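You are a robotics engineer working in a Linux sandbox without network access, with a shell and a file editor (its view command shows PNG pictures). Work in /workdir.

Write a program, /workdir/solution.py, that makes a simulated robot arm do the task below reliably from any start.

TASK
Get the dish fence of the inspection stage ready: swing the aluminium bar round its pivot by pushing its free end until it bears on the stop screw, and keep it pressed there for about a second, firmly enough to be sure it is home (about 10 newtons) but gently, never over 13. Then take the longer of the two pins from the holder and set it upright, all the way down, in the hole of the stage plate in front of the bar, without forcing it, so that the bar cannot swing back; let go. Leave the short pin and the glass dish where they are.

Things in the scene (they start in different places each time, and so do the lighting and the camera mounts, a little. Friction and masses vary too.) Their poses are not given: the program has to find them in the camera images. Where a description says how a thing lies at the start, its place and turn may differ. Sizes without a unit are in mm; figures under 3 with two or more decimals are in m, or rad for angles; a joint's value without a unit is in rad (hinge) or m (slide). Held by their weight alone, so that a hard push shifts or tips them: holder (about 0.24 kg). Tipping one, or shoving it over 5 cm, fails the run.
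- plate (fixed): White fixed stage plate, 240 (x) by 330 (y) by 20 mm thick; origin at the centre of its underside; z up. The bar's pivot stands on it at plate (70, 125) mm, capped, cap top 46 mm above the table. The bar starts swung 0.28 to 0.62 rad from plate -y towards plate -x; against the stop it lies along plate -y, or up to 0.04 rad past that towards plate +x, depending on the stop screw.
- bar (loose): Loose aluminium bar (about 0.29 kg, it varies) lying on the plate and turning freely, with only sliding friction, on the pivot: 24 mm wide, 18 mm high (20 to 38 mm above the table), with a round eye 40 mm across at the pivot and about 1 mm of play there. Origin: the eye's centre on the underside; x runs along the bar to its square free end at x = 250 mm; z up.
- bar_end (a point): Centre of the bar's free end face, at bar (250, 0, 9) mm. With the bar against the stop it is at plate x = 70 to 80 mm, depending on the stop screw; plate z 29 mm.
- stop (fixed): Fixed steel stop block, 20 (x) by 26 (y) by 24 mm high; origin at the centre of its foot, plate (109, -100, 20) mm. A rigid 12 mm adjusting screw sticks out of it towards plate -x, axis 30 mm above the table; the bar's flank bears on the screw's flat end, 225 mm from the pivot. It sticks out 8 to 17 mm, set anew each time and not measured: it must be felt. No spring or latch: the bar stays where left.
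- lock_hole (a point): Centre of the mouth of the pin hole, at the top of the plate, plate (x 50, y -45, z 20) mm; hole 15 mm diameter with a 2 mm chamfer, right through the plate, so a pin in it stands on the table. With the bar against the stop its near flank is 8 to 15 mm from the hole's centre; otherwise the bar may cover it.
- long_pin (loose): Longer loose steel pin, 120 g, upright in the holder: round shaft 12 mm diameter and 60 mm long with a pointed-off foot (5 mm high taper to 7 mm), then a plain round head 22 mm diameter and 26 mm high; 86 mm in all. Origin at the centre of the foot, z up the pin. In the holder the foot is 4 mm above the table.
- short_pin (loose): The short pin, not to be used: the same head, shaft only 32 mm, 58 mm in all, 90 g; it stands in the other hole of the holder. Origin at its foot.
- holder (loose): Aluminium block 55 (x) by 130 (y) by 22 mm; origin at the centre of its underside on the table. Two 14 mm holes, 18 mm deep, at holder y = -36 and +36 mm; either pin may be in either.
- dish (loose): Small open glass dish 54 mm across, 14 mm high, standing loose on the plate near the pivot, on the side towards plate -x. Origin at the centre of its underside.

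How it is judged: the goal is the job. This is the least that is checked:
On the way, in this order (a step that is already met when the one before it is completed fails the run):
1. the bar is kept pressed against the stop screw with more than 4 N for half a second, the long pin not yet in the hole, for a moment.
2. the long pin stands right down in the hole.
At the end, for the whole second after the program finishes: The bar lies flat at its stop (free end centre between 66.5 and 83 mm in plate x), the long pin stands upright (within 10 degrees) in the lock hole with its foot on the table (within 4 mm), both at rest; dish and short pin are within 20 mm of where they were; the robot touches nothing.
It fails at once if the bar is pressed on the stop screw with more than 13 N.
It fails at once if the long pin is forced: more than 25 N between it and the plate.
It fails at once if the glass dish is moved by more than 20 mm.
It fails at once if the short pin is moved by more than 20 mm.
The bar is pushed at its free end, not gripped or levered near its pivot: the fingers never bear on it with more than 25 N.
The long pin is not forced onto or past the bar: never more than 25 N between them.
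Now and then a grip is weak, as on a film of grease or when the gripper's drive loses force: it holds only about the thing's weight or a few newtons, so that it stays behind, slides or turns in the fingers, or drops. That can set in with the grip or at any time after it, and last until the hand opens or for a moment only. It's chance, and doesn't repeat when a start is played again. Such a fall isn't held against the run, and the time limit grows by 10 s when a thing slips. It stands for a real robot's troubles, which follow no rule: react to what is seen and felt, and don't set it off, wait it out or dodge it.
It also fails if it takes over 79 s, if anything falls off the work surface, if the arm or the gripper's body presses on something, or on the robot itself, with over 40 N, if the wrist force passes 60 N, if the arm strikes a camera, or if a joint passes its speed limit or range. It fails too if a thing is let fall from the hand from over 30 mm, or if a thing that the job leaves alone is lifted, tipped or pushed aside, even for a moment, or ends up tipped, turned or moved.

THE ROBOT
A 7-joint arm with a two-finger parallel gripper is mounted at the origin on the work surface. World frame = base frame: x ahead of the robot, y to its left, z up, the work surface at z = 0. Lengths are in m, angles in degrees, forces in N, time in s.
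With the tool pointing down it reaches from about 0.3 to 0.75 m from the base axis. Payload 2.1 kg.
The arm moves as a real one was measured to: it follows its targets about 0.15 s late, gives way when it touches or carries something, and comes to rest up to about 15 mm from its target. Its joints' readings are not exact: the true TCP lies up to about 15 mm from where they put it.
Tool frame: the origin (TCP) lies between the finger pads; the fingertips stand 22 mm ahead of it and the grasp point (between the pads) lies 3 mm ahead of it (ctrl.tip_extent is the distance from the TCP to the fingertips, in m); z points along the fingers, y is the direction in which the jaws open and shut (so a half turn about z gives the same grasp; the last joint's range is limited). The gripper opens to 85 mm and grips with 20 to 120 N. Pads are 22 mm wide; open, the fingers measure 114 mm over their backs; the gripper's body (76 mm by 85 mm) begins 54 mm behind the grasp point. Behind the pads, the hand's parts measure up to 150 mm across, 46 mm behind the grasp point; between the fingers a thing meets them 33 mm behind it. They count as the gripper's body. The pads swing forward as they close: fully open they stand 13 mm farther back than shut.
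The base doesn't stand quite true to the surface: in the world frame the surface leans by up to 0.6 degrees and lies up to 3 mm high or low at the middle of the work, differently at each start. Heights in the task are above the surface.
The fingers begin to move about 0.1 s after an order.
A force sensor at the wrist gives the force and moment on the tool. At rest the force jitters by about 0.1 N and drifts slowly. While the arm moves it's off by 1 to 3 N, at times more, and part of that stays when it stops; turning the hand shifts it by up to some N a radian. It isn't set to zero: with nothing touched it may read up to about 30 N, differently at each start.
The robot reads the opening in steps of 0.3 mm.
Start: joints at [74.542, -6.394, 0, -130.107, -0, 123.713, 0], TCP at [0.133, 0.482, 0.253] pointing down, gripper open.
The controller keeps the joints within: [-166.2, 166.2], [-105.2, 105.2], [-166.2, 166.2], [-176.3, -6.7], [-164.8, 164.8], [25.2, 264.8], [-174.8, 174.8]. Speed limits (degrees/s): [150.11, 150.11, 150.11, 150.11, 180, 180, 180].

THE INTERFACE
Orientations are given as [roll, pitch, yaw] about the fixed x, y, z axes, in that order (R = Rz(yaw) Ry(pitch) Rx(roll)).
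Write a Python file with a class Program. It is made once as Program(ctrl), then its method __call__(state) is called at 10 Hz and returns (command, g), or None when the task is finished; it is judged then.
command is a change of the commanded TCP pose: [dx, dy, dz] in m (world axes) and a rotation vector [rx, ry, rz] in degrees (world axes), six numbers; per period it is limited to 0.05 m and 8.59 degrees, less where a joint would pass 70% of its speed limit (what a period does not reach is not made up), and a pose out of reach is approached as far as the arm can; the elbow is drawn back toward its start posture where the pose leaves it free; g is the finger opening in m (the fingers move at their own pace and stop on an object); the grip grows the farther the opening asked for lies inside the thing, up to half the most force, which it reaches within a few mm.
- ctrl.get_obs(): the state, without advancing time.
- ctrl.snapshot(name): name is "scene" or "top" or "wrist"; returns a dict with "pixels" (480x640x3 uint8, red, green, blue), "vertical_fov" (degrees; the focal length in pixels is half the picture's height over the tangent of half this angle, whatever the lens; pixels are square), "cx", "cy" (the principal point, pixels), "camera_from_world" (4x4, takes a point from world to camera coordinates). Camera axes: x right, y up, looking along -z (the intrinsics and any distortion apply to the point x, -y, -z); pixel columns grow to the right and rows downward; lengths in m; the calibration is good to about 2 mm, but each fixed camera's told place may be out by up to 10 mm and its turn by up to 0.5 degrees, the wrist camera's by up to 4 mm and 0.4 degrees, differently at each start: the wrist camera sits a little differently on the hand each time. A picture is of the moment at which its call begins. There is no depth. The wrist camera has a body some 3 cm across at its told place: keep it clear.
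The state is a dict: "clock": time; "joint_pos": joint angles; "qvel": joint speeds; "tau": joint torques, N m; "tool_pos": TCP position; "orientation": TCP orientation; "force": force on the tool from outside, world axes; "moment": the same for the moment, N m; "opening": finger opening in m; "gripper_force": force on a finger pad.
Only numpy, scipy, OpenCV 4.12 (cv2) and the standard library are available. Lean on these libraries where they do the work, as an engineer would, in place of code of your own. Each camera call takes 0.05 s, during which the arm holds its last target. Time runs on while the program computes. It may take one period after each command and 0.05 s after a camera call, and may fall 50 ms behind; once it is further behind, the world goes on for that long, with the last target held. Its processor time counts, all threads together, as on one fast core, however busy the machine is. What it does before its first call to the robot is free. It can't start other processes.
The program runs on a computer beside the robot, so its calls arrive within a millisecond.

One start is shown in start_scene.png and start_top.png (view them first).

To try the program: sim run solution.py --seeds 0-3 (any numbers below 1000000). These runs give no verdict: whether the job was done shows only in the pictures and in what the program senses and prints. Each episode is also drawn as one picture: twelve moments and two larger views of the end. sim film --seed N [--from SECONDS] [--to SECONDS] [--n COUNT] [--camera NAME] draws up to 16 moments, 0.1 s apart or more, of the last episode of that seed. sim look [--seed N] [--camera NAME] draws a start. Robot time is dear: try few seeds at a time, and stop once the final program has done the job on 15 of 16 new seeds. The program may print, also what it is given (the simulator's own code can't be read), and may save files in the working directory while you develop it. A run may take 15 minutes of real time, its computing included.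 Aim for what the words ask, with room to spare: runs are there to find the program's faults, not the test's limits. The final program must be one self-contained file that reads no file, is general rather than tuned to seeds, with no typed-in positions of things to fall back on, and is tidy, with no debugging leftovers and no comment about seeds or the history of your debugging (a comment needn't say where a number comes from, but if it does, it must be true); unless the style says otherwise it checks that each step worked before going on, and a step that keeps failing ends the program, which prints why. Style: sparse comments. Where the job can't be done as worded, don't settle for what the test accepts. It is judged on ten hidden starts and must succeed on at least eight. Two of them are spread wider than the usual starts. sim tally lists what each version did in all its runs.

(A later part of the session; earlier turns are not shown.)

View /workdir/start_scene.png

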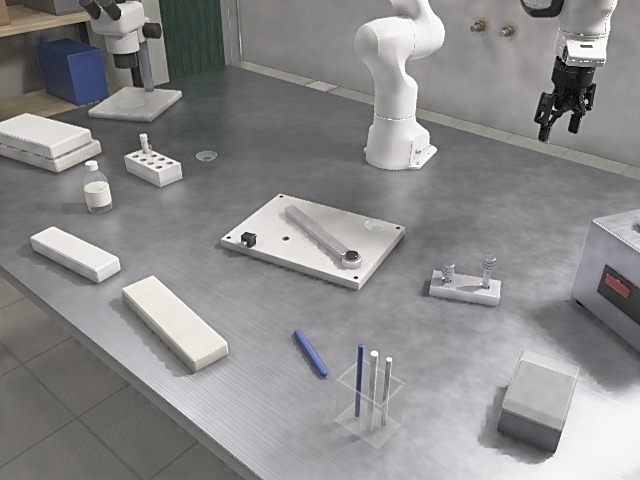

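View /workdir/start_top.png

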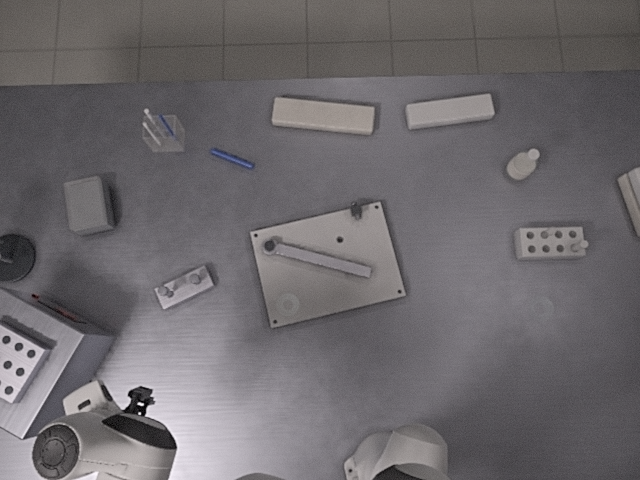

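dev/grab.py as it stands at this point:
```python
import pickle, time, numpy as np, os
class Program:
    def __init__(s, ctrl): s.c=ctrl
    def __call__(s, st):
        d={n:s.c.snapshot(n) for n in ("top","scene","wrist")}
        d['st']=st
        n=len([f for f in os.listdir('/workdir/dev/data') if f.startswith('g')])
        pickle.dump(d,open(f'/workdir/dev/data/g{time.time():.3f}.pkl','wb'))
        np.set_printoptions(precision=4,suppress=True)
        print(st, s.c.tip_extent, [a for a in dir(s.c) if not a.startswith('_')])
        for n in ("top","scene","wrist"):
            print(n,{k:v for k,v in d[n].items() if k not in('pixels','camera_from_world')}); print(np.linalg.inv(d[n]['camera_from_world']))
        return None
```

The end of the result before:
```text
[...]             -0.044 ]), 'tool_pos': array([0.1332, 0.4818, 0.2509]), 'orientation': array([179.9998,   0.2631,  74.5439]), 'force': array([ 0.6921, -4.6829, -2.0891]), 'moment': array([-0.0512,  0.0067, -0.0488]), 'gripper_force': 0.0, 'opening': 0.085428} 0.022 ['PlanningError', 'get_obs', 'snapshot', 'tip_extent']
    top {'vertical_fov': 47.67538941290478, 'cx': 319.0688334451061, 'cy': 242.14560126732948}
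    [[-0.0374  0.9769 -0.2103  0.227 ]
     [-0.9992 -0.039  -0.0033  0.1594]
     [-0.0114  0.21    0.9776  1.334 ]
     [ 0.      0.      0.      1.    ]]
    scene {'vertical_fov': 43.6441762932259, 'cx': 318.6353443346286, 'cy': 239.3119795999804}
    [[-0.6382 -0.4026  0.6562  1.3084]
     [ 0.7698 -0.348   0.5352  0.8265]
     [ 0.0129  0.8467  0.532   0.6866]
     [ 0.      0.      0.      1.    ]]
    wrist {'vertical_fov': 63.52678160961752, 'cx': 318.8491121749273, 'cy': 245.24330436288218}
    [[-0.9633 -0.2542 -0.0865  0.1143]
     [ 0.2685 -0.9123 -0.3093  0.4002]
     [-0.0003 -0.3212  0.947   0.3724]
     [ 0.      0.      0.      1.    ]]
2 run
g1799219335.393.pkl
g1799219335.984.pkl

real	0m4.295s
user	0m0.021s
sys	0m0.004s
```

```bash
cd /workdir; sim run dev/grab.py --seeds 2-23 >/dev/null; cat > dev/m.py <<'E'
import pickle,glob,cv2,numpy as np
fs=sorted(glob.glob('/workdir/dev/data/g*.pkl'))
D=[pickle.load(open(f,'rb')) for f in fs]
for k in range(2):
    im=[d['top']['pixels'][100:420,60:540,::-1] for d in D[12*k:12*k+12]]
    cv2.imwrite(f'/workdir/dev/top{k}.png',np.vstack([np.hstack(im[i*3:i*3+3]) for i in range(4)]))
    im=[d['scene']['pixels'][120:400,100:580,::-1] for d in D[12*k:12*k+12]]
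    cv2.imwrite(f'/workdir/dev/sc{k}.png',np.vstack([np.hstack(im[i*3:i*3+3]) for i in range(4)]))
E
python3 dev/m.py
```

View /workdir/dev/top0.png

View /workdir/dev/top1.png

View /workdir/dev/sc0.png

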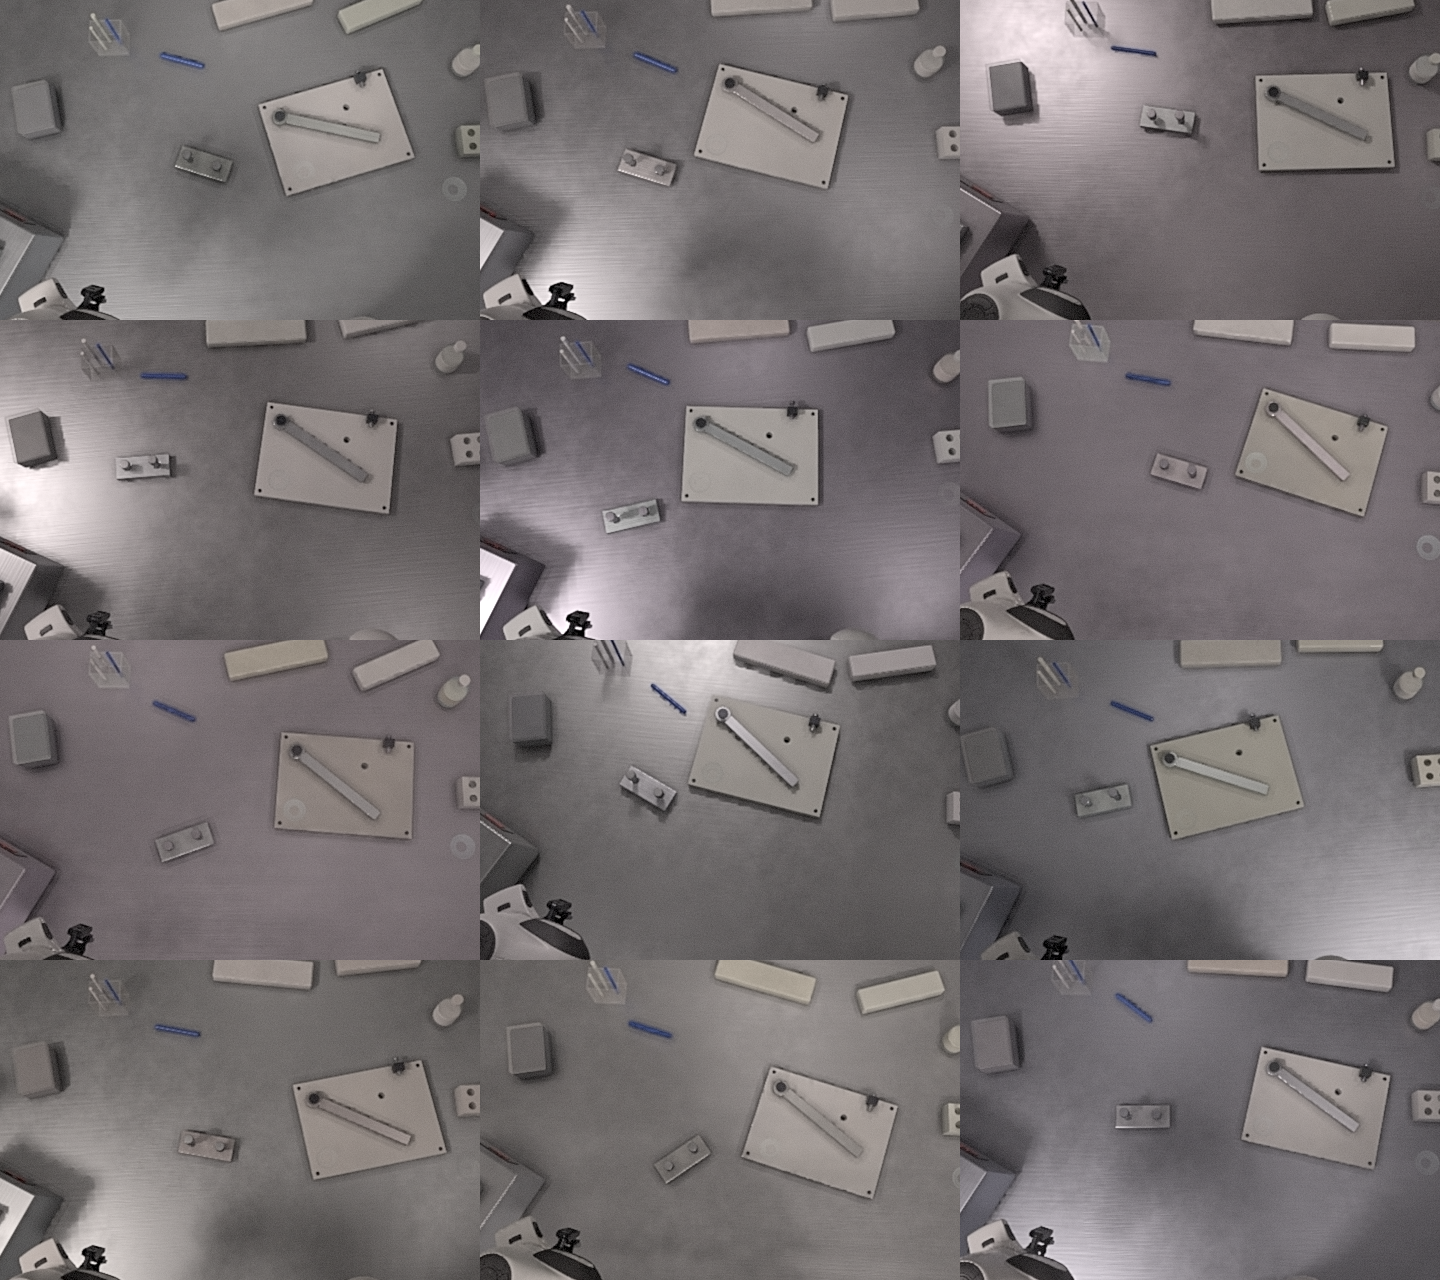

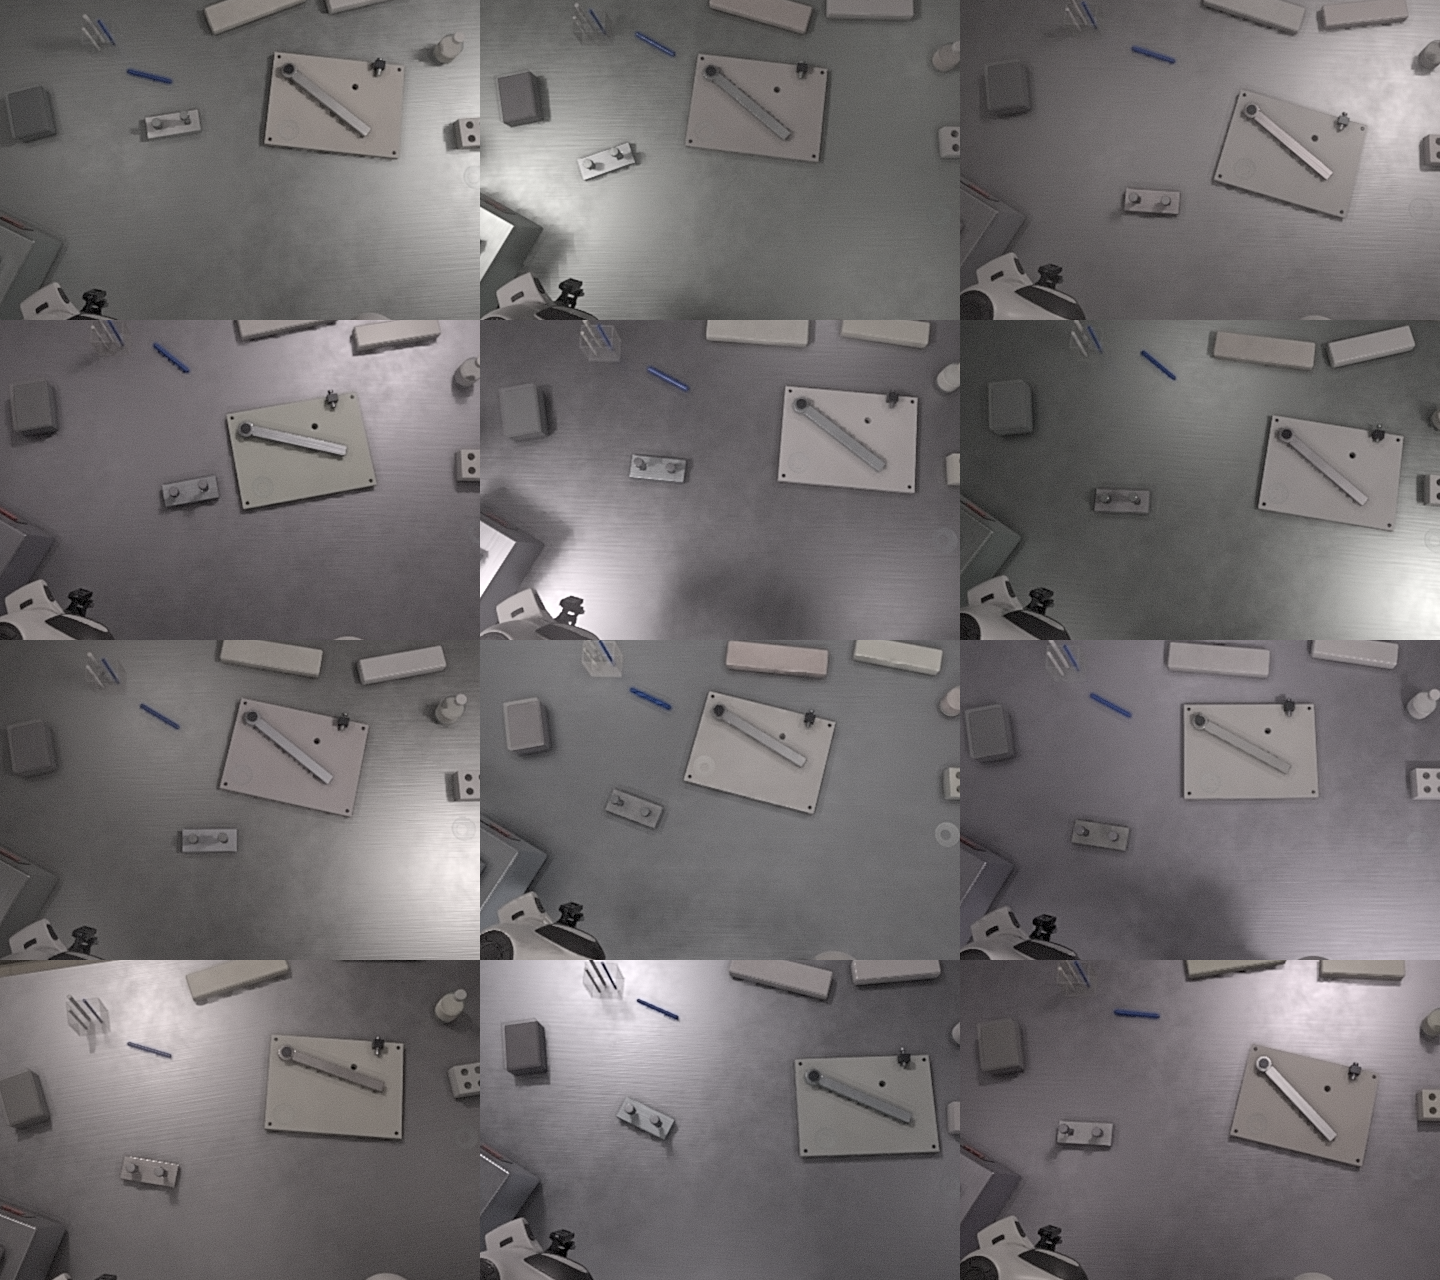

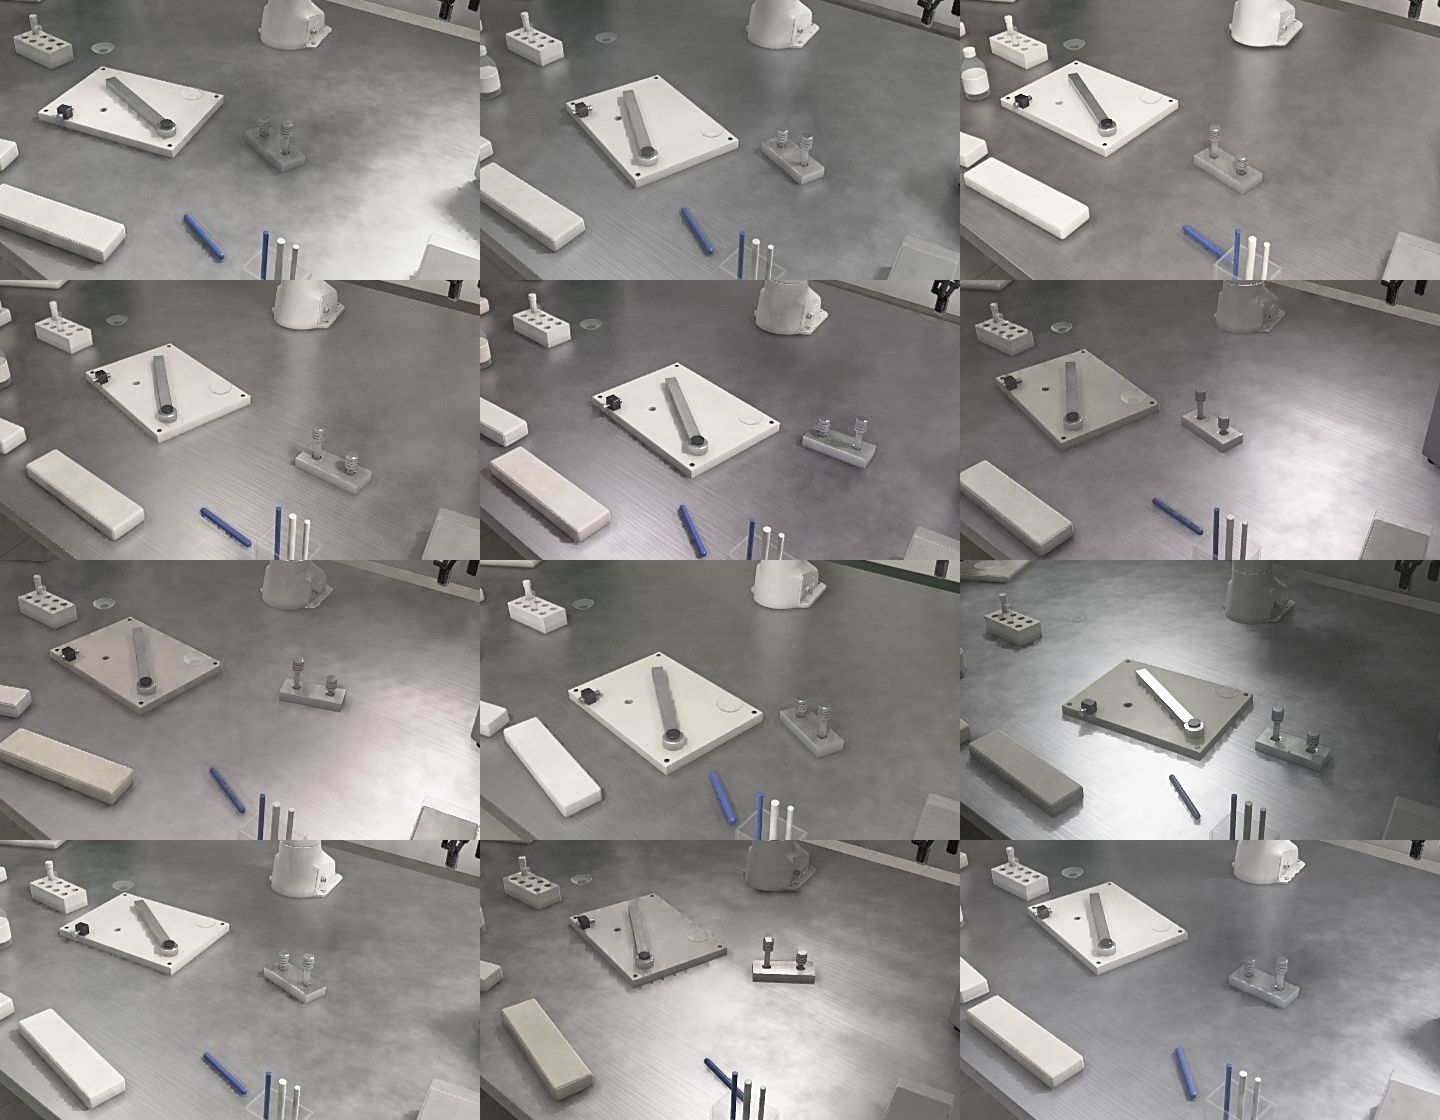

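```bash
cd /workdir; cat > dev/m.py <<'E'
import pickle,glob,cv2,numpy as np
fs=sorted(glob.glob('/workdir/dev/data/g*.pkl'))
D=[pickle.load(open(f,'rb')) for f in fs]
im=[cv2.resize(np.hstack([d['wrist']['pixels'][300:480,110:250,::-1],d['wrist']['pixels'][300:480,400:540,::-1]]),None,fx=2,fy=2,interpolation=cv2.INTER_CUBIC) for d in D[:9]]
cv2.imwrite(f'/workdir/dev/w.png',np.vstack([np.hstack(im[i*3:i*3+3]) for i in range(3)]))
from scipy.spatial.transform import Rotation as R
np.set_printoptions(precision=5,suppress=True)
for d in D[:3]:
    T=np.eye(4);T[:3,:3]=R.from_euler('xyz',d['st']['orientation'],degrees=True).as_matrix();T[:3,3]=d['st']['tool_pos']
    print(np.linalg.inv(d['wrist']['camera_from_world']@T))
E
python3 dev/m.py
```

View /workdir/dev/w.png

```text
[[ 0.00205 -0.94553 -0.32554 -0.08429]
 [-1.      -0.00184 -0.00096  0.00348]
 [ 0.0003   0.32554 -0.94553 -0.12109]
 [ 0.       0.       0.       1.     ]]
[[ 0.00205 -0.94553 -0.32554 -0.08429]
 [-1.      -0.00184 -0.00095  0.00348]
 [ 0.0003   0.32554 -0.94553 -0.12109]
 [ 0.       0.       0.       1.     ]]
[[ 0.00205 -0.94553 -0.32554 -0.08429]
 [-1.      -0.00184 -0.00096  0.00348]
 [ 0.00031  0.32554 -0.94553 -0.12109]
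 [ 0.       0.       0.       1.     ]]
```

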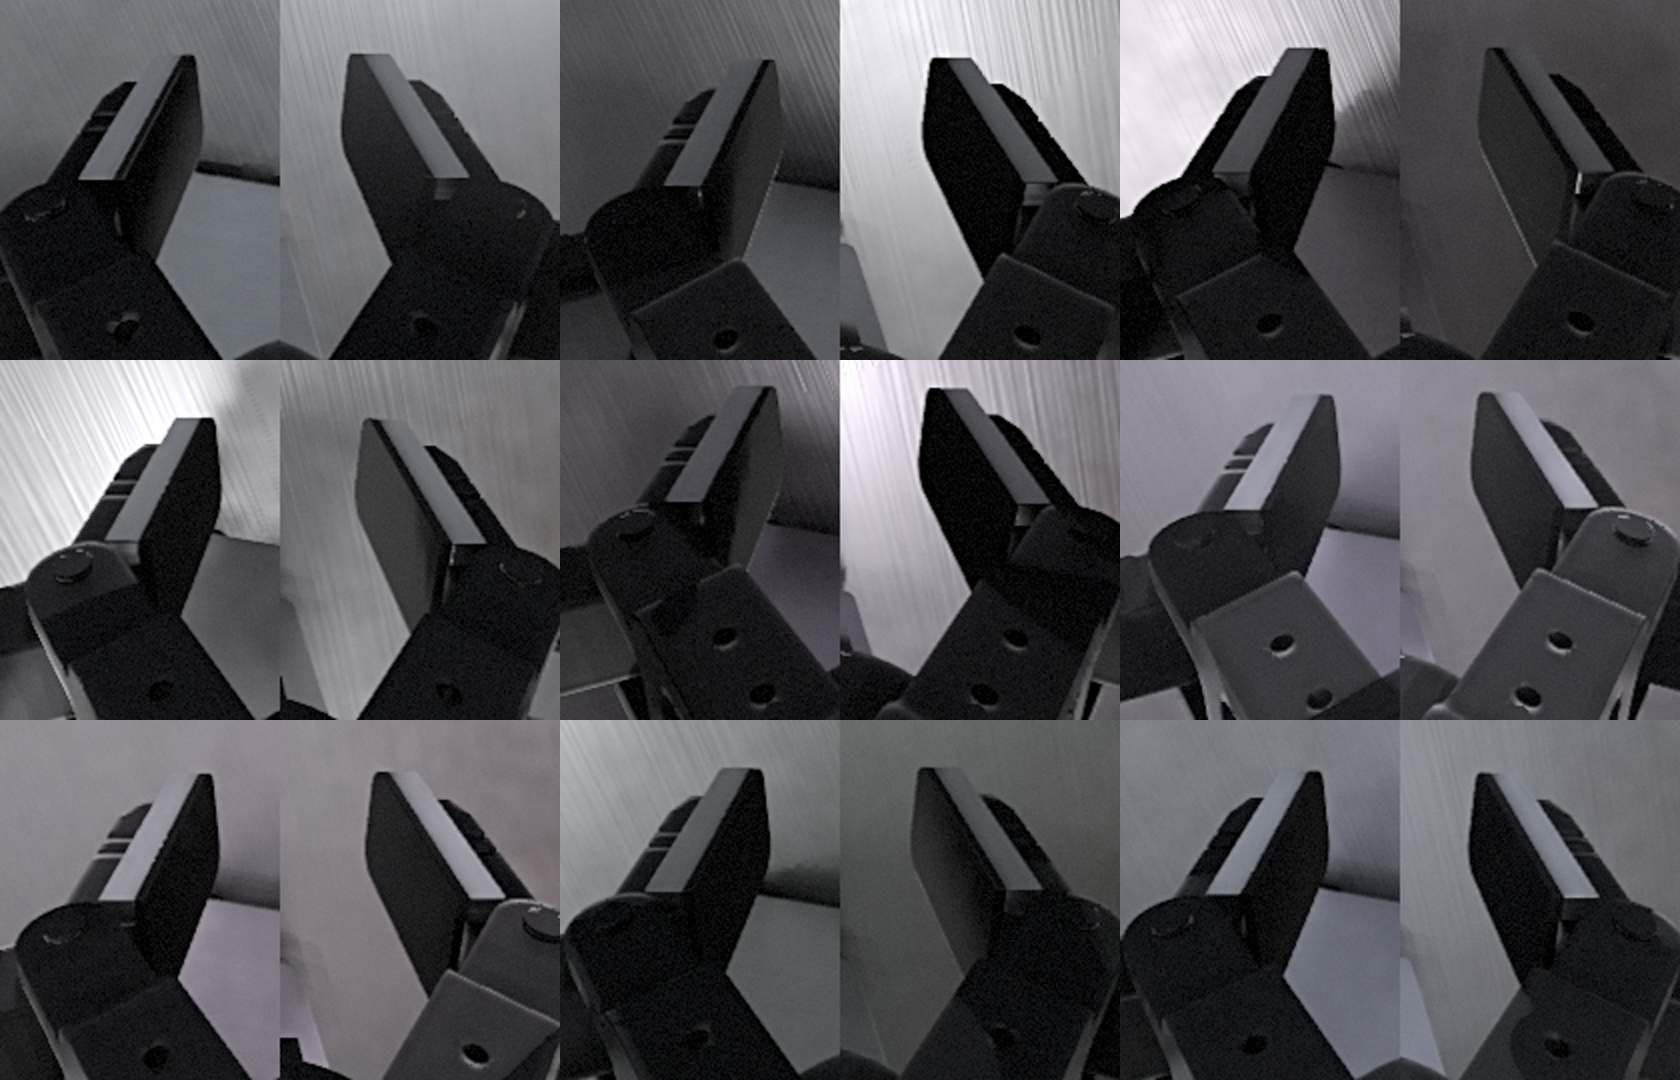

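```bash
cd /workdir; cat > dev/vis.py <<'E'
import cv2
import numpy as np
from scipy.optimize import least_squares
from scipy.spatial.transform import Rotation

cv2.setNumThreads(1)

MM = 1e-3
UP = np.array([0.0, 0.0, 1.0])

PLATE_HALF = (0.120, 0.165)
PLATE_TOP = 0.020
PIVOT = np.array([0.070, 0.125, 0.0])
HOLE = np.array([0.050, -0.045, PLATE_TOP])
STOP = np.array([0.109, -0.100, 0.044])
BAR_TOP = 0.038
HOLDER_HALF = (0.0275, 0.065)
HOLDER_TOP = 0.022
SEAT_Y, SEAT_Z = 0.036, 0.004
LONG, SHORT, HEAD = 0.086, 0.058, 0.026
HEAD_R, SHAFT_R = 0.011, 0.006


def unit(v):
    return v / np.linalg.norm(v, axis=-1, keepdims=True)


def rot_z(a):
    c, s = np.cos(a), np.sin(a)
    return np.array([[c, -s, 0], [s, c, 0], [0, 0, 1]])


def place(pose, points):
    """Points of a thing with pose (x, y, z, yaw), in the world."""
    return np.asarray(points) @ rot_z(pose[3]).T + pose[:3]


class View:
    """A picture with its calibration."""

    def __init__(self, shot, world_from_camera=None):
        self.grey = shot["pixels"].astype(np.float32).mean(axis=2)
        self.log = cv2.GaussianBlur(np.log(self.grey + 20), (0, 0), 0.7)
        self.f = self.grey.shape[0] / 2 / np.tan(np.radians(shot["vertical_fov"]) / 2)
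        self.centre = np.array([shot["cx"], shot["cy"]])
        if world_from_camera is None:
            world_from_camera = np.linalg.inv(shot["camera_from_world"])
        self.R, self.eye = world_from_camera[:3, :3], world_from_camera[:3, 3]

    def project(self, points):
        c = (points - self.eye) @ self.R
        return self.centre + self.f * c[..., :2] * [1, -1] / np.maximum(-c[..., 2:], 1e-3)

    def inside(self, uv, margin=3):
        return ((uv > margin) & (uv < np.array(self.grey.shape[::-1]) - 1 - margin)).all(axis=-1)

    def sample(self, uv):
        flat = uv.reshape(-1, uv.shape[-2], 2).astype(np.float32)
        out = cv2.remap(self.log, flat, None, cv2.INTER_LINEAR, borderMode=cv2.BORDER_REPLICATE)
        return out.reshape(uv.shape[:-1])

    def contrast(self, edges, offsets):
        """Brightness step across each edge when it is moved sideways by the offsets, in pixels."""
        uv = self.project(edges)
        normal = unit(np.gradient(uv, axis=1)[..., ::-1] * [1, -1] + 1e-9)
        at = uv[:, None] + normal[:, None] * np.asarray(offsets)[:, None, None]
        step = self.sample(at + normal[:, None]) - self.sample(at - normal[:, None])
        return step.mean(axis=2) * self.inside(uv).all(axis=1)[:, None], uv, normal

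    def support(self, edges, slack=0.7):
        """For each edge, from 0 to 1, how clearly the picture shows it."""
        return saturate(np.abs(self.contrast(edges, [-slack, 0, slack])[0]).max(axis=1))


def saturate(step):
    return step ** 2 / (step ** 2 + 0.07 ** 2)


# Outlines are arrays [edge, point along the edge, xyz].
ALONG = np.linspace(0.06, 0.94, 8)


def line(a, b, pieces=1):
    t = (np.arange(pieces)[:, None] + ALONG)[..., None] / pieces
    return np.asarray(a) * (1 - t) + np.asarray(b) * t


def arc(centre, u, v, start=0.0, end=2 * np.pi, pieces=8):
    t = line([start], [end], pieces)
    return centre + np.cos(t) * u + np.sin(t) * v


def ring(centre, radius, pieces=8):
    return arc(centre, np.array([radius, 0, 0]), np.array([0, radius, 0]), pieces=pieces)


def block_edges(pose, half, top, eye, piece):
    """The top edges of a block, and the bottom edges of the sides that are well in view."""
    corners = np.array([[1, 1, 0], [-1, 1, 0], [-1, -1, 0], [1, -1, 0]]) * [*half, 0]
    edges = []
    for a, b in zip(corners, np.roll(corners, -1, axis=0)):
        pieces = max(2, round(np.linalg.norm(b - a) / piece))
        edges.append(line(a + top * UP, b + top * UP, pieces))
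        if eye is not None and unit(a + b) @ unit(rot_z(pose[3]).T @ (eye - pose[:3]) - (a + b) / 2) > 0.2:
            edges.append(line(a, b, pieces))
    return place(pose, np.concatenate(edges))


def fit_edges(model, x, scale, reach):
    """Move the parameters x until the (view, edges) pairs of model(x) lie on edges of the pictures."""
    x, start, scale = np.array(x, float), np.array(x, float), np.asarray(scale, float)
    for radius in reach:
        offsets = np.arange(-radius, radius + 0.01, 0.25 if radius < 5 else 0.5)
        targets = []
        for view, edges in model(x):
            step, uv, normal = view.contrast(edges, offsets)
            step = np.abs(step)
            peak = np.zeros(step.shape, bool)
            peak[:, 1:-1] = (step[:, 1:-1] >= step[:, :-2]) & (step[:, 1:-1] > step[:, 2:])
            merit = peak * np.sqrt(step) * saturate(step) * np.exp(-(offsets / radius) ** 2)
            best = merit.argmax(axis=1)
            rows = np.arange(len(best))
            weight = np.sqrt(saturate(step[rows, best])) * peak[rows, best]
            targets.append((uv + normal * offsets[best, None, None], normal, weight))

        def residuals(p):
            out = [((view.project(edges) - uv) * normal).sum(axis=2).mean(axis=1) * weight
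                   for (view, edges), (uv, normal, weight) in zip(model(p), targets)]
            return np.concatenate(out + [0.3 * (p - start) / scale])

        x = least_squares(residuals, x, x_scale=scale, loss="cauchy", f_scale=max(0.5, radius / 5),
                          max_nfev=4).x
    return x


def find_rectangles(view, half, height, count):
    """The likeliest poses of a level rectangle within the arm's reach."""
    cell, size, middle = 2.5 * MM, 480, np.array([0.5, 0.0, 0.0])
    grid = (np.stack(np.meshgrid(np.arange(size), np.arange(size), [0], indexing="ij"), -1)[:, :, 0]
            - [size / 2, size / 2, 0]) * cell
    flat = view.sample(view.project(grid + middle + height * UP))
    hx, hy = (round(h / cell) for h in half)
    found = []
    for degrees in np.arange(-90, 90, 3.0 if hy < 40 else 2.0):
        turn = cv2.getRotationMatrix2D((size / 2, size / 2), -degrees, 1)
        image = cv2.warpAffine(flat, turn, (size, size), borderMode=cv2.BORDER_REPLICATE)
        across_x = saturate(cv2.blur(cv2.Sobel(image, -1, 0, 1, ksize=1), (hy, 1)))
        across_y = saturate(cv2.blur(cv2.Sobel(image, -1, 1, 0, ksize=1), (1, hx)))
        across_x = np.sqrt(cv2.dilate(across_x, np.ones((2, 1))) + 0.02)
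        across_y = np.sqrt(cv2.dilate(across_y, np.ones((1, 2))) + 0.02)
        score = np.ones((size - 2 * hx, size - 2 * hy), np.float32)
        rows, cols = score.shape
        for side in (0, 2):
            for part in (1, 3):
                score *= across_x[side * hx:, part * hy // 2:][:rows, :cols]
                score *= across_y[part * hx // 2:, side * hy:][:rows, :cols]
        for _ in range(4):
            _, best, _, (j, i) = cv2.minMaxLoc(score)
            cv2.circle(score, (j, i), 10, 0, -1)
            yaw = np.radians(degrees)
            found.append((best, np.append(middle + rot_z(yaw) @ grid[i + hx, j + hy], yaw)))
    poses = []
    for _, pose in sorted(found, key=lambda f: -f[0]):
        new = all(np.linalg.norm(pose[:2] - p[:2]) > 0.012 or abs(np.sin(pose[3] - p[3])) > 0.2 for p in poses)
        if new and 0.25 < np.linalg.norm(pose[:2]) < 0.8:
            poses.append(pose)
    return poses[:count]


def slide(pose, p):
    return np.array([p[0], p[1], pose[2], p[2]])


def plate_marks(pose):
    return place(pose, np.concatenate([ring(PIVOT + 0.046 * UP, 0.012), ring(HOLE, 0.008)]))


def darkness(view, pose, point, radius):
    """How much darker than its surroundings a spot of the plate is."""
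    inner, outer = (view.sample(view.project(place(pose, ring(point, r)))) for r in (radius / 2, 2.2 * radius))
    return np.median(outer) - np.median(inner)


def find_plate(top):
    best = (0, None)
    for pose in find_rectangles(top, PLATE_HALF, PLATE_TOP, 4):
        def model(p):
            return [(top, block_edges(slide(pose, p), PLATE_HALF, PLATE_TOP, None, 0.05))]
        p = fit_edges(model, pose[[0, 1, 3]], [0.01, 0.01, 0.1], (3, 2))
        outline = top.support(model(p)[0][1]).mean()
        for flip in (0, np.pi):
            turned = slide(pose, p + [0, 0, flip])
            marks = [darkness(top, turned, *m) for m in ((PIVOT + 0.046 * UP, 0.012), (STOP, 0.011))]
            score = outline + np.clip(marks, 0, 0.4).sum()
            if score > best[0]:
                best = (score, turned)
    return best


def bar_edges(plate, swing):
    y = 0.0115
    edges = [line([0.03, s, BAR_TOP], [0.25, s, BAR_TOP], 7) for s in (-y, y)]
    edges.append(line([0.25, -y, BAR_TOP], [0.25, y, BAR_TOP]))
    return place(plate, place(np.append(PIVOT, -np.pi / 2 - swing), np.concatenate(edges)))


def find_swing(views, plates):
    """The bar's angle from plate -y towards plate -x."""
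    swings = np.arange(-0.08, 0.8, 0.004)
    scores = [np.mean([v.support(bar_edges(p, s), 0.4).mean() for v, p in zip(views, plates)]) for s in swings]
    return swings[np.argmax(scores)], max(scores)


def pin_edges(foot, axis, length, eye, hidden=0.0):
    """The outline of a pin; the lowest part, of length `hidden`, is left out."""
    neck, crown = foot + (length - HEAD) * axis, foot + length * axis
    side = unit(np.cross(axis, eye - neck))
    front = np.cross(side, axis)
    edges = [arc(crown, side * (HEAD_R - 0.5 * MM), -front * (HEAD_R - 0.5 * MM), 0, np.pi, 4),
             arc(neck, side * HEAD_R, front * HEAD_R, 0, np.pi, 3)]
    for s in (-side, side):
        edges.append(line(neck + s * HEAD_R, crown + s * HEAD_R, 2))
        if length == LONG:
            edges.append(line(foot + max(hidden, 5 * MM) * axis + s * SHAFT_R, neck - 0.012 * axis + s * SHAFT_R, 2))
    return np.concatenate(edges)


def seat(holder, side):
    """Where a pin's foot stands in the holder; the long pin is on side +1."""
    return place(holder, [0, side * SEAT_Y, SEAT_Z])


def holder_pins(holder, eye):
    return np.concatenate([pin_edges(seat(holder, side), UP, length, eye, 0.018)
                           for side, length in ((1, LONG), (-1, SHORT))])


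def align(view, pose, outline, span, step):
    """The level shift of a pose at which outline(pose) is best supported by the picture."""
    edges = outline(pose)
    ticks = np.arange(-span, span + step / 2, step)
    shifts = np.stack(np.meshgrid(ticks, ticks, [0]), -1).reshape(-1, 3)
    scores = np.concatenate([
        view.support((edges + part[:, None, None]).reshape(-1, *edges.shape[1:])).reshape(len(part), -1).mean(axis=1)
        for part in np.array_split(shifts, len(shifts) * len(edges) // 8000 + 1)])
    return pose + np.append(shifts[scores.argmax()], 0), scores.max()


def find_holder(top, scene, plate, scene_shift):
    ranked = []
    for pose in find_rectangles(top, HOLDER_HALF, HOLDER_TOP, 12):
        if (np.abs(rot_z(plate[3]).T @ (pose - plate)[:3])[:2] < PLATE_HALF).all():
            continue
        def model(p):
            return [(top, block_edges(slide(pose, p), HOLDER_HALF, HOLDER_TOP, None, 0.03))]
        p = fit_edges(model, pose[[0, 1, 3]], [0.01, 0.01, 0.1], (2,))
        outline = top.support(model(p)[0][1]).mean()
        for flip in (0, np.pi):
            turned = slide(pose, p + [0, 0, flip])
            def whole(h):
                return np.concatenate([block_edges(h, HOLDER_HALF, HOLDER_TOP, scene.eye, 0.05),
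                                       holder_pins(h, scene.eye)])
            _, side_view = align(scene, turned + scene_shift, whole, 0.008, 0.002)
            ranked.append((outline + top.support(holder_pins(turned, top.eye)).mean() + 2 * side_view, turned))
    return sorted(ranked, key=lambda r: -r[0])
E
cat > dev/t1.py <<'E'
import pickle,glob,time,sys
from vis import *
np.set_printoptions(precision=3,suppress=True)
fs=sorted(glob.glob('/workdir/dev/data/g*.pkl'))
def draw(im,v,e,c=(0,0,255),k=1):
    for l in v.project(e): cv2.polylines(im,[np.int32(((l+.5)*k-.5)*16)],False,c,1,cv2.LINE_AA,4)
ims=[]
for i,f in enumerate(fs):
    d=pickle.load(open(f,'rb'));t=time.process_time()
    top,sc=View(d['top']),View(d['scene'])
    s,pl=find_plate(top);t1=time.process_time()
    pl2,s2=align(sc,pl,lambda p:np.concatenate([block_edges(p,PLATE_HALF,PLATE_TOP,sc.eye,0.08),plate_marks(p)]),0.036,0.003)
    sw=find_swing([top,sc],[pl,pl2]);t2=time.process_time()
    H=find_holder(top,sc,pl,pl2-pl)
    print(i,'%.2f'%s,pl,(pl2-pl)[:2],'%.2f'%s2,np.array(sw),H[0][1],np.array([h[0] for h in H[:4]]),np.diff([t,t1,t2,time.process_time()]))
    im=d['top']['pixels'][...,::-1].copy()
    draw(im,top,block_edges(pl,PLATE_HALF,PLATE_TOP,None,.05));draw(im,top,bar_edges(pl,sw[0]));draw(im,top,plate_marks(pl))
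    draw(im,top,block_edges(H[0][1],HOLDER_HALF,HOLDER_TOP,None,.05));draw(im,top,ring(seat(H[0][1],1)+LONG*UP,.011),(0,255,0))
    ims.append(im[130:360,130:530])
cv2.imwrite('/workdir/dev/o.png',np.vstack([np.hstack(ims[i*4:i*4+4]) for i in range(6)]))
E
cd dev; OMP_NUM_THREADS=1 python3 t1.py
```

View /workdir/dev/o.png

```text
0 1.77 [ 0.53  -0.026  0.     0.249] [ 0.027 -0.003] 0.93 [0.5   0.791] [ 0.502 -0.388  0.     2.954] [2.766 2.759 2.754 2.718] [0.404 0.092 0.415]
1 1.77 [ 0.56   0.062  0.    -0.275] [-0.018 -0.006] 0.91 [0.332 0.878] [ 0.463  0.368  0.    -0.317] [2.998 2.842 2.78  2.721] [0.422 0.103 0.399]
2 1.77 [ 0.557 -0.092  0.     0.046] [0.006 0.012] 0.92 [0.464 0.854] [0.552 0.297 0.    2.992] [2.789 2.65  2.528 2.465] [0.388 0.091 0.382]
3 1.77 [ 0.523 -0.023  0.    -0.229] [0.003 0.024] 0.87 [0.46  0.674] [ 0.5   -0.404  0.     3.238] [2.751 2.708 2.681 2.655] [0.357 0.089 0.39 ]
4 1.77 [ 0.523  0.116  0.    -0.128] [ 0.006 -0.006] 0.94 [0.464 0.833] [0.401 0.415 0.    0.108] [3.104 2.954 2.79  2.725] [0.387 0.091 0.444]
5 1.75 [ 0.564 -0.065  0.    -0.244] [-0.006 -0.015] 0.87 [0.472 0.757] [0.485 0.264 0.    2.932] [3.202 2.842 2.801 2.778] [0.433 0.095 0.463]
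6 1.70 [ 0.518 -0.071  0.    -0.065] [0.006 0.   ] 0.88 [0.608 0.623] [0.372 0.32  0.    3.508] [2.99  2.574 2.564 2.546] [0.413 0.099 0.44 ]
7 1.41 [ 0.598  0.111  0.    -0.14 ] [-0.018  0.006] 0.92 [0.564 0.699] [ 0.477  0.39   0.    -0.428] [2.714 2.7   2.615 2.595] [0.407 0.09  0.408]
8 1.74 [0.531 0.115 0.    0.157] [0.009 0.009] 0.94 [0.552 0.948] [0.496 0.421 0.    3.266] [3.171 2.953 2.878 2.853] [0.355 0.092 0.444]
9 1.75 [ 0.476 -0.115  0.     0.156] [-0.003  0.012] 0.89 [0.608 0.865] [ 0.426  0.286  0.    -0.215] [2.876 2.705 2.673 2.532] [0.398 0.098 0.428]
10 1.76 [ 0.444 -0.037  0.    -0.262] [ 0.015 -0.006] 0.88 [0.404 0.585] [0.358 0.298 0.    3.77 ] [3.363 2.848 2.804 2.793] [0.361 0.093 0.431]
11 1.77 [ 0.488 -0.099  0.    -0.2  ] [0.003 0.012] 0.92 [0.412 0.828] [0.454 0.329 0.    0.009] [2.906 2.742 2.729 2.669] [0.43  0.094 0.433]
12 1.60 [ 0.598 -0.046  0.    -0.182] [ 0.    -0.003] 0.93 [0.58  0.733] [ 0.508 -0.429  0.    -0.234] [2.887 2.869 2.842 2.794] [0.391 0.093 0.404]
13 1.71 [ 0.607  0.114  0.    -0.137] [-0.009  0.   ] 0.90 [0.604 0.771] [0.473 0.489 0.    3.496] [2.99  2.698 2.659 2.631] [0.394 0.088 0.401]
14 1.35 [ 0.483 -0.009  0.    -0.254] [0.009 0.015] 0.91 [0.432 0.864] [ 0.501 -0.411  0.     3.14 ] [2.854 2.807 2.802 2.737] [0.459 0.097 0.444]
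15 1.57 [0.533 0.048 0.    0.209] [0.006 0.006] 0.90 [0.408 0.898] [ 0.496 -0.439  0.     2.935] [2.858 2.796 2.783 2.743] [0.471 0.104 0.458]
16 1.77 [ 0.561 -0.09   0.    -0.076] [ 0.024 -0.006] 0.94 [0.588 0.772] [ 0.479  0.376  0.    -0.085] [2.956 2.863 2.798 2.798] [0.49  0.093 0.467]
17 1.66 [ 0.522 -0.121  0.    -0.084] [0.018 0.036] 0.95 [0.56  0.696] [0.405 0.385 0.    3.204] [2.846 2.823 2.806 2.801] [0.398 0.092 0.454]
18 1.73 [ 0.598  0.063  0.    -0.244] [-0.015 -0.015] 0.94 [0.484 0.886] [ 0.51  -0.404  0.     3.14 ] [3.055 2.955 2.869 2.808] [0.431 0.097 0.457]
19 1.76 [ 0.575  0.12   0.    -0.238] [0.006 0.009] 0.89 [0.308 0.698] [ 0.426  0.426  0.    -0.314] [3.205 2.776 2.646 2.643] [0.464 0.093 0.418]
20 1.74 [0.585 0.051 0.    0.013] [-0.006  0.006] 0.90 [0.516 0.821] [ 0.513 -0.423  0.    -0.191] [2.91  2.898 2.893 2.868] [0.416 0.099 0.457]
21 1.73 [ 0.548 -0.05   0.    -0.234] [-0.012 -0.012] 0.95 [0.268 0.821] [0.414 0.43  0.    2.827] [2.686 2.599 2.58  2.576] [0.438 0.099 0.454]
22 1.75 [ 0.519 -0.145  0.     0.081] [-0.003  0.015] 0.91 [0.444 0.794] [0.46  0.387 0.    2.733] [2.764 2.567 2.479 2.432] [0.44  0.095 0.423]
23 1.55 [ 0.496 -0.071  0.    -0.224] [-0.006  0.018] 0.92 [0.592 0.91 ] [ 0.413  0.473  0.    -0.017] [3.013 2.888 2.882 2.82 ] [0.441 0.093 0.415]
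```

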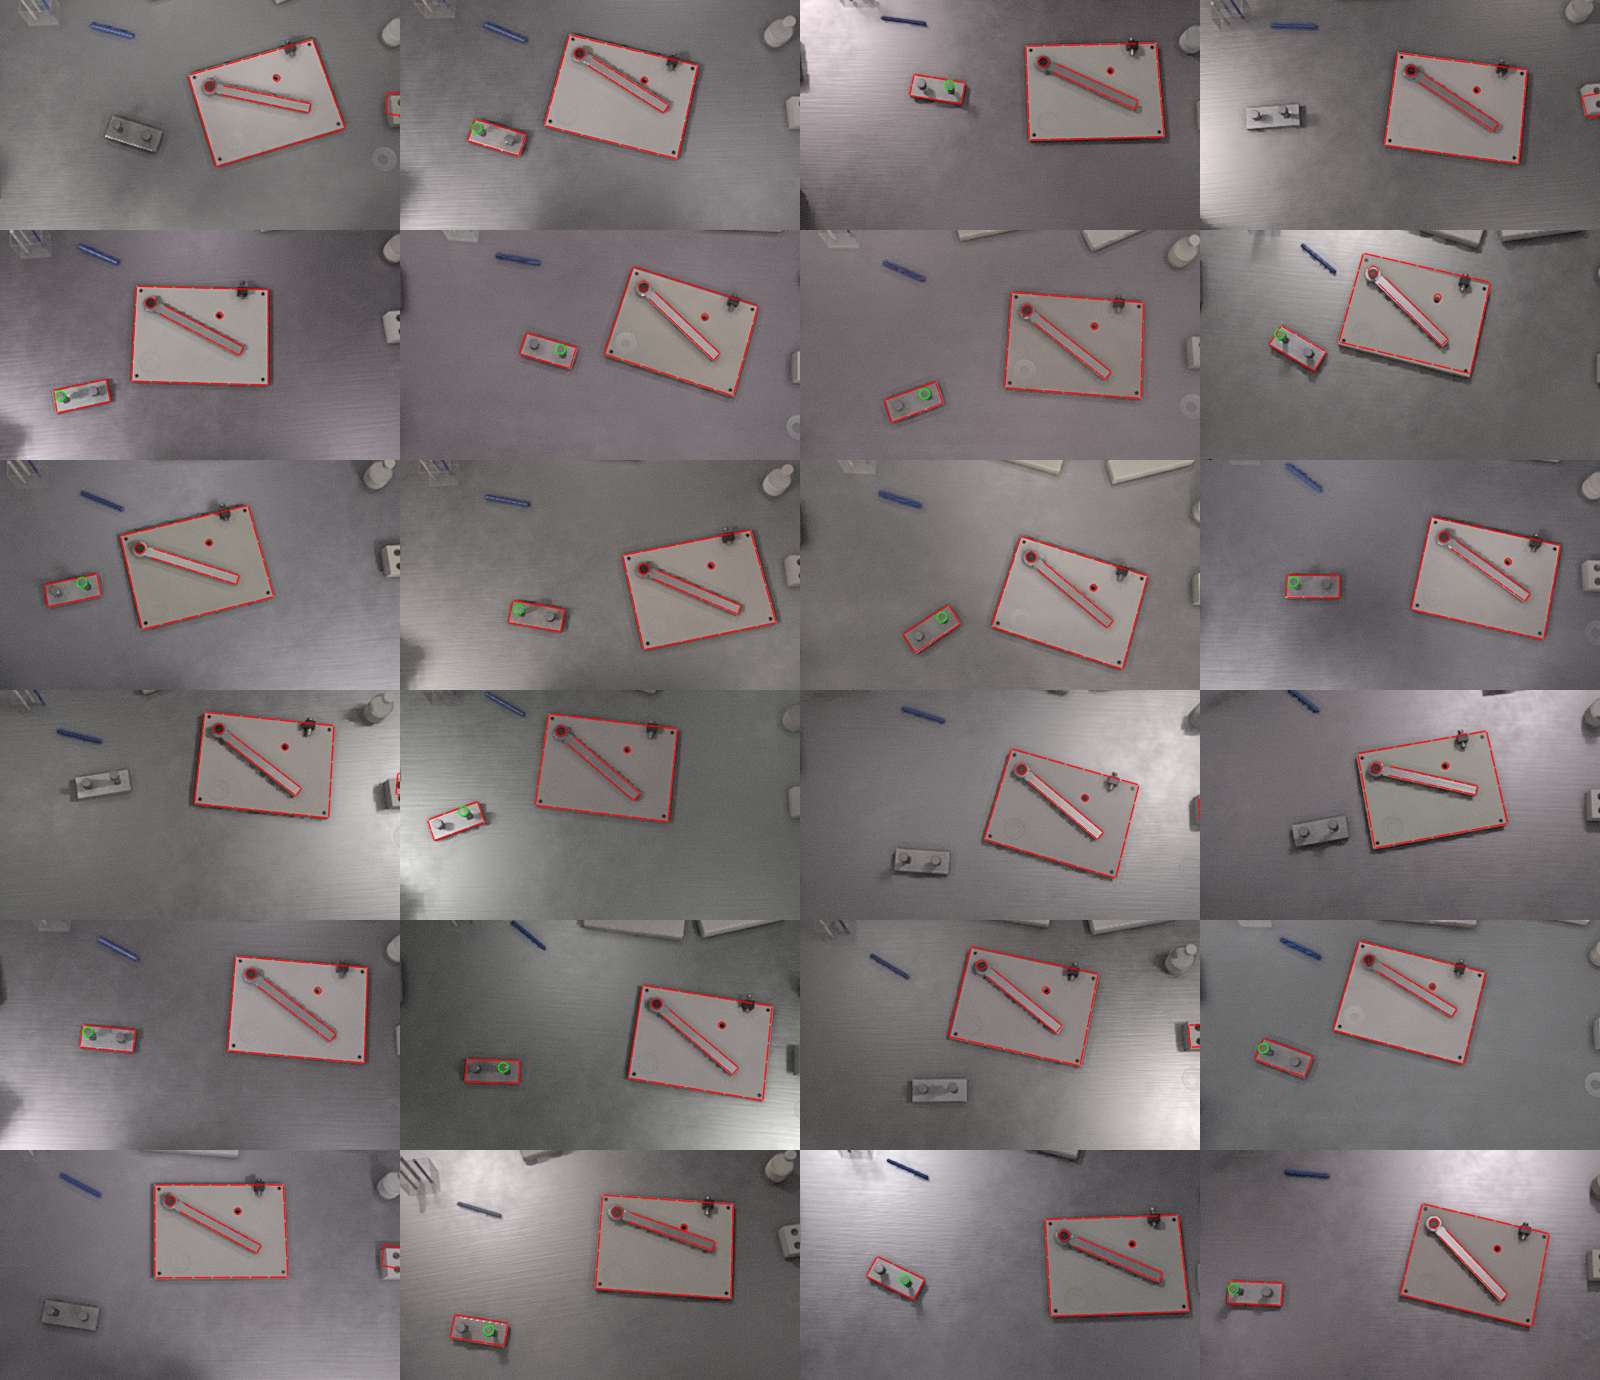

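```bash
cd /workdir/dev; python3 - <<'E'
s=open('vis.py').read()
s=s[:s.index('def find_holder')]+'''def prominence(view, edges):
    """How well the picture shows the edges just there, and not also a little to either side."""
    step = np.abs(view.contrast(edges, [-0.7, 0, 0.7, -6, -4.5, -3, 3, 4.5, 6])[0])
    here, beside = step[:, :3].max(axis=1), step[:, 3:].mean(axis=1)
    return (here ** 2 / (here ** 2 + 4 * beside ** 2 + 0.04 ** 2)).mean()


def find_holder(top, scene, plate, scene_shift):
    ranked = []
    for pose in find_rectangles(top, HOLDER_HALF, HOLDER_TOP, 16):
        if (np.abs(rot_z(plate[3]).T @ (pose - plate)[:3])[:2] < PLATE_HALF).all():
            continue
        def model(p):
            return [(top, block_edges(slide(pose, p), HOLDER_HALF, HOLDER_TOP, None, 0.03))]
        p = fit_edges(model, pose[[0, 1, 3]], [0.01, 0.01, 0.1], (2,))
        outline = prominence(top, model(p)[0][1])
        for flip in (0, np.pi):
            turned = slide(pose, p + [0, 0, flip])
            def whole(h):
                return np.concatenate([block_edges(h, HOLDER_HALF, HOLDER_TOP, scene.eye, 0.05),
                                       holder_pins(h, scene.eye)])
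            seen, _ = align(scene, turned + scene_shift, whole, 0.008, 0.002)
            parts = [outline, prominence(top, holder_pins(turned, top.eye)), prominence(scene, whole(seen)), prominence(scene,holder_pins(seen,scene.eye))]
            ranked.append((2*parts[0]+parts[1]+parts[2]+parts[3], turned, parts))
    return sorted(ranked, key=lambda r: -r[0])
'''
s=s.replace("np.linalg.norm(pose[:2] - p[:2]) > 0.012 or abs(np.sin(pose[3] - p[3])) > 0.2","np.linalg.norm(pose[:2] - p[:2]) > 0.02").replace("(j, i), 10, 0","(j, i), 16, 0").replace("for _ in range(4):","for _ in range(6):")
open('vis.py','w').write(s)
s=open('t1.py').read()
s=s.replace("print(i,","o=next(h for h in H if np.linalg.norm((h[1]-H[0][1])[:2])>.03);print(i,H[0][1],np.array([h[0] for h in H[:2]]),np.array(H[0][2]),'|',o[1][:2],'%.2f'%o[0],np.array(o[2]))#")
open('t1.py','w').write(s)
E
OMP_NUM_THREADS=1 python3 t1.py
```

```text
0 [ 0.461  0.302  0.    -0.34 ] [3.004 2.885] [0.849 0.492 0.398 0.416] | [ 0.504 -0.388] 2.21 [0.518 0.326 0.417 0.426]
1 [ 0.463  0.368  0.    -0.317] [3.313 2.926] [0.863 0.575 0.506 0.505] | [ 0.492 -0.437] 2.49 [0.605 0.31  0.432 0.538]
2 [0.552 0.297 0.    2.992] [3.186 2.923] [0.822 0.642 0.465 0.434] | [ 0.512 -0.413] 2.07 [0.485 0.306 0.402 0.394]
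3 [0.542 0.438 0.    3.142] [2.887 2.809] [0.746 0.539 0.397 0.458] | [ 0.522 -0.444] 2.24 [0.598 0.349 0.369 0.33 ]
4 [0.401 0.415 0.    0.108] [3.43  2.984] [0.858 0.594 0.545 0.575] | [ 0.481 -0.433] 2.63 [0.648 0.349 0.44  0.549]
5 [0.485 0.264 0.    2.932] [3.63  3.157] [0.895 0.631 0.626 0.583] | [ 0.5   -0.405] 2.33 [0.57  0.224 0.447 0.523]
6 [0.372 0.32  0.    3.508] [3.661 3.129] [0.89  0.502 0.699 0.68 ] | [ 0.513 -0.412] 1.99 [0.487 0.249 0.377 0.393]
7 [ 0.477  0.39   0.    -0.428] [3.098 2.941] [0.837 0.655 0.419 0.349] | [ 0.487 -0.481] 1.95 [0.485 0.452 0.252 0.28 ]
8 [0.496 0.421 0.    3.266] [3.547 3.119] [0.861 0.554 0.63  0.639] | [ 0.488 -0.458] 2.41 [0.613 0.343 0.407 0.434]
9 [ 0.426  0.286  0.    -0.215] [3.237 2.776] [0.798 0.52  0.559 0.562] | [ 0.52  -0.403] 2.17 [0.578 0.263 0.367 0.383]
10 [0.358 0.298 0.    3.77 ] [3.71  3.159] [0.879 0.579 0.709 0.664] | [ 0.479 -0.44 ] 2.57 [0.629 0.302 0.457 0.552]
11 [0.454 0.329 0.    0.009] [3.471 2.988] [0.883 0.565 0.576 0.563] | [ 0.504 -0.401] 2.01 [0.528 0.204 0.369 0.379]
12 [0.578 0.363 0.    3.246] [3.178 2.917] [0.857 0.51  0.5   0.455] | [ 0.497 -0.37 ] 2.12 [0.531 0.361 0.361 0.337]
13 [0.473 0.489 0.    3.496] [3.367 3.026] [0.826 0.593 0.531 0.592] | [ 0.515 -0.463] 2.11 [0.458 0.474 0.352 0.367]
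14 [ 0.348  0.329  0.    -0.021] [3.036 2.868] [0.818 0.49  0.447 0.464] | [ 0.501 -0.382] 2.25 [0.501 0.246 0.472 0.533]
15 [0.419 0.32  0.    3.351] [3.248 2.899] [0.845 0.576 0.509 0.474] | [ 0.481 -0.412] 2.12 [0.417 0.367 0.439 0.484]
16 [ 0.479  0.376  0.    -0.085] [3.285 3.067] [0.895 0.598 0.467 0.429] | [ 0.477 -0.425] 2.47 [0.65  0.263 0.409 0.498]
17 [0.405 0.385 0.    3.204] [3.053 2.838] [0.854 0.502 0.432 0.411] | [ 0.498 -0.425] 2.08 [0.428 0.449 0.36  0.41 ]
18 [0.39  0.275 0.    3.142] [3.396 3.098] [0.899 0.581 0.555 0.463] | [ 0.5  -0.42] 2.34 [0.604 0.177 0.438 0.517]
19 [ 0.426  0.426  0.    -0.314] [3.541 2.85 ] [0.83  0.506 0.692 0.684] | [ 0.512 -0.398] 2.17 [0.529 0.295 0.407 0.413]
20 [ 0.371  0.417  0.    -0.156] [3.381 2.816] [0.838 0.541 0.555 0.607] | [ 0.514 -0.405] 2.30 [0.561 0.421 0.362 0.4  ]
21 [0.414 0.43  0.    2.827] [2.994 2.886] [0.84  0.468 0.447 0.399] | [ 0.498 -0.445] 2.25 [0.586 0.333 0.338 0.403]
22 [0.46  0.387 0.    2.733] [3.099 2.826] [0.766 0.636 0.489 0.442] | [ 0.486 -0.448] 2.19 [0.421 0.359 0.413 0.574]
23 [ 0.413  0.473  0.    -0.017] [3.223 2.939] [0.845 0.651 0.481 0.402] | [ 0.487 -0.456] 2.19 [0.509 0.445 0.334 0.397]
```

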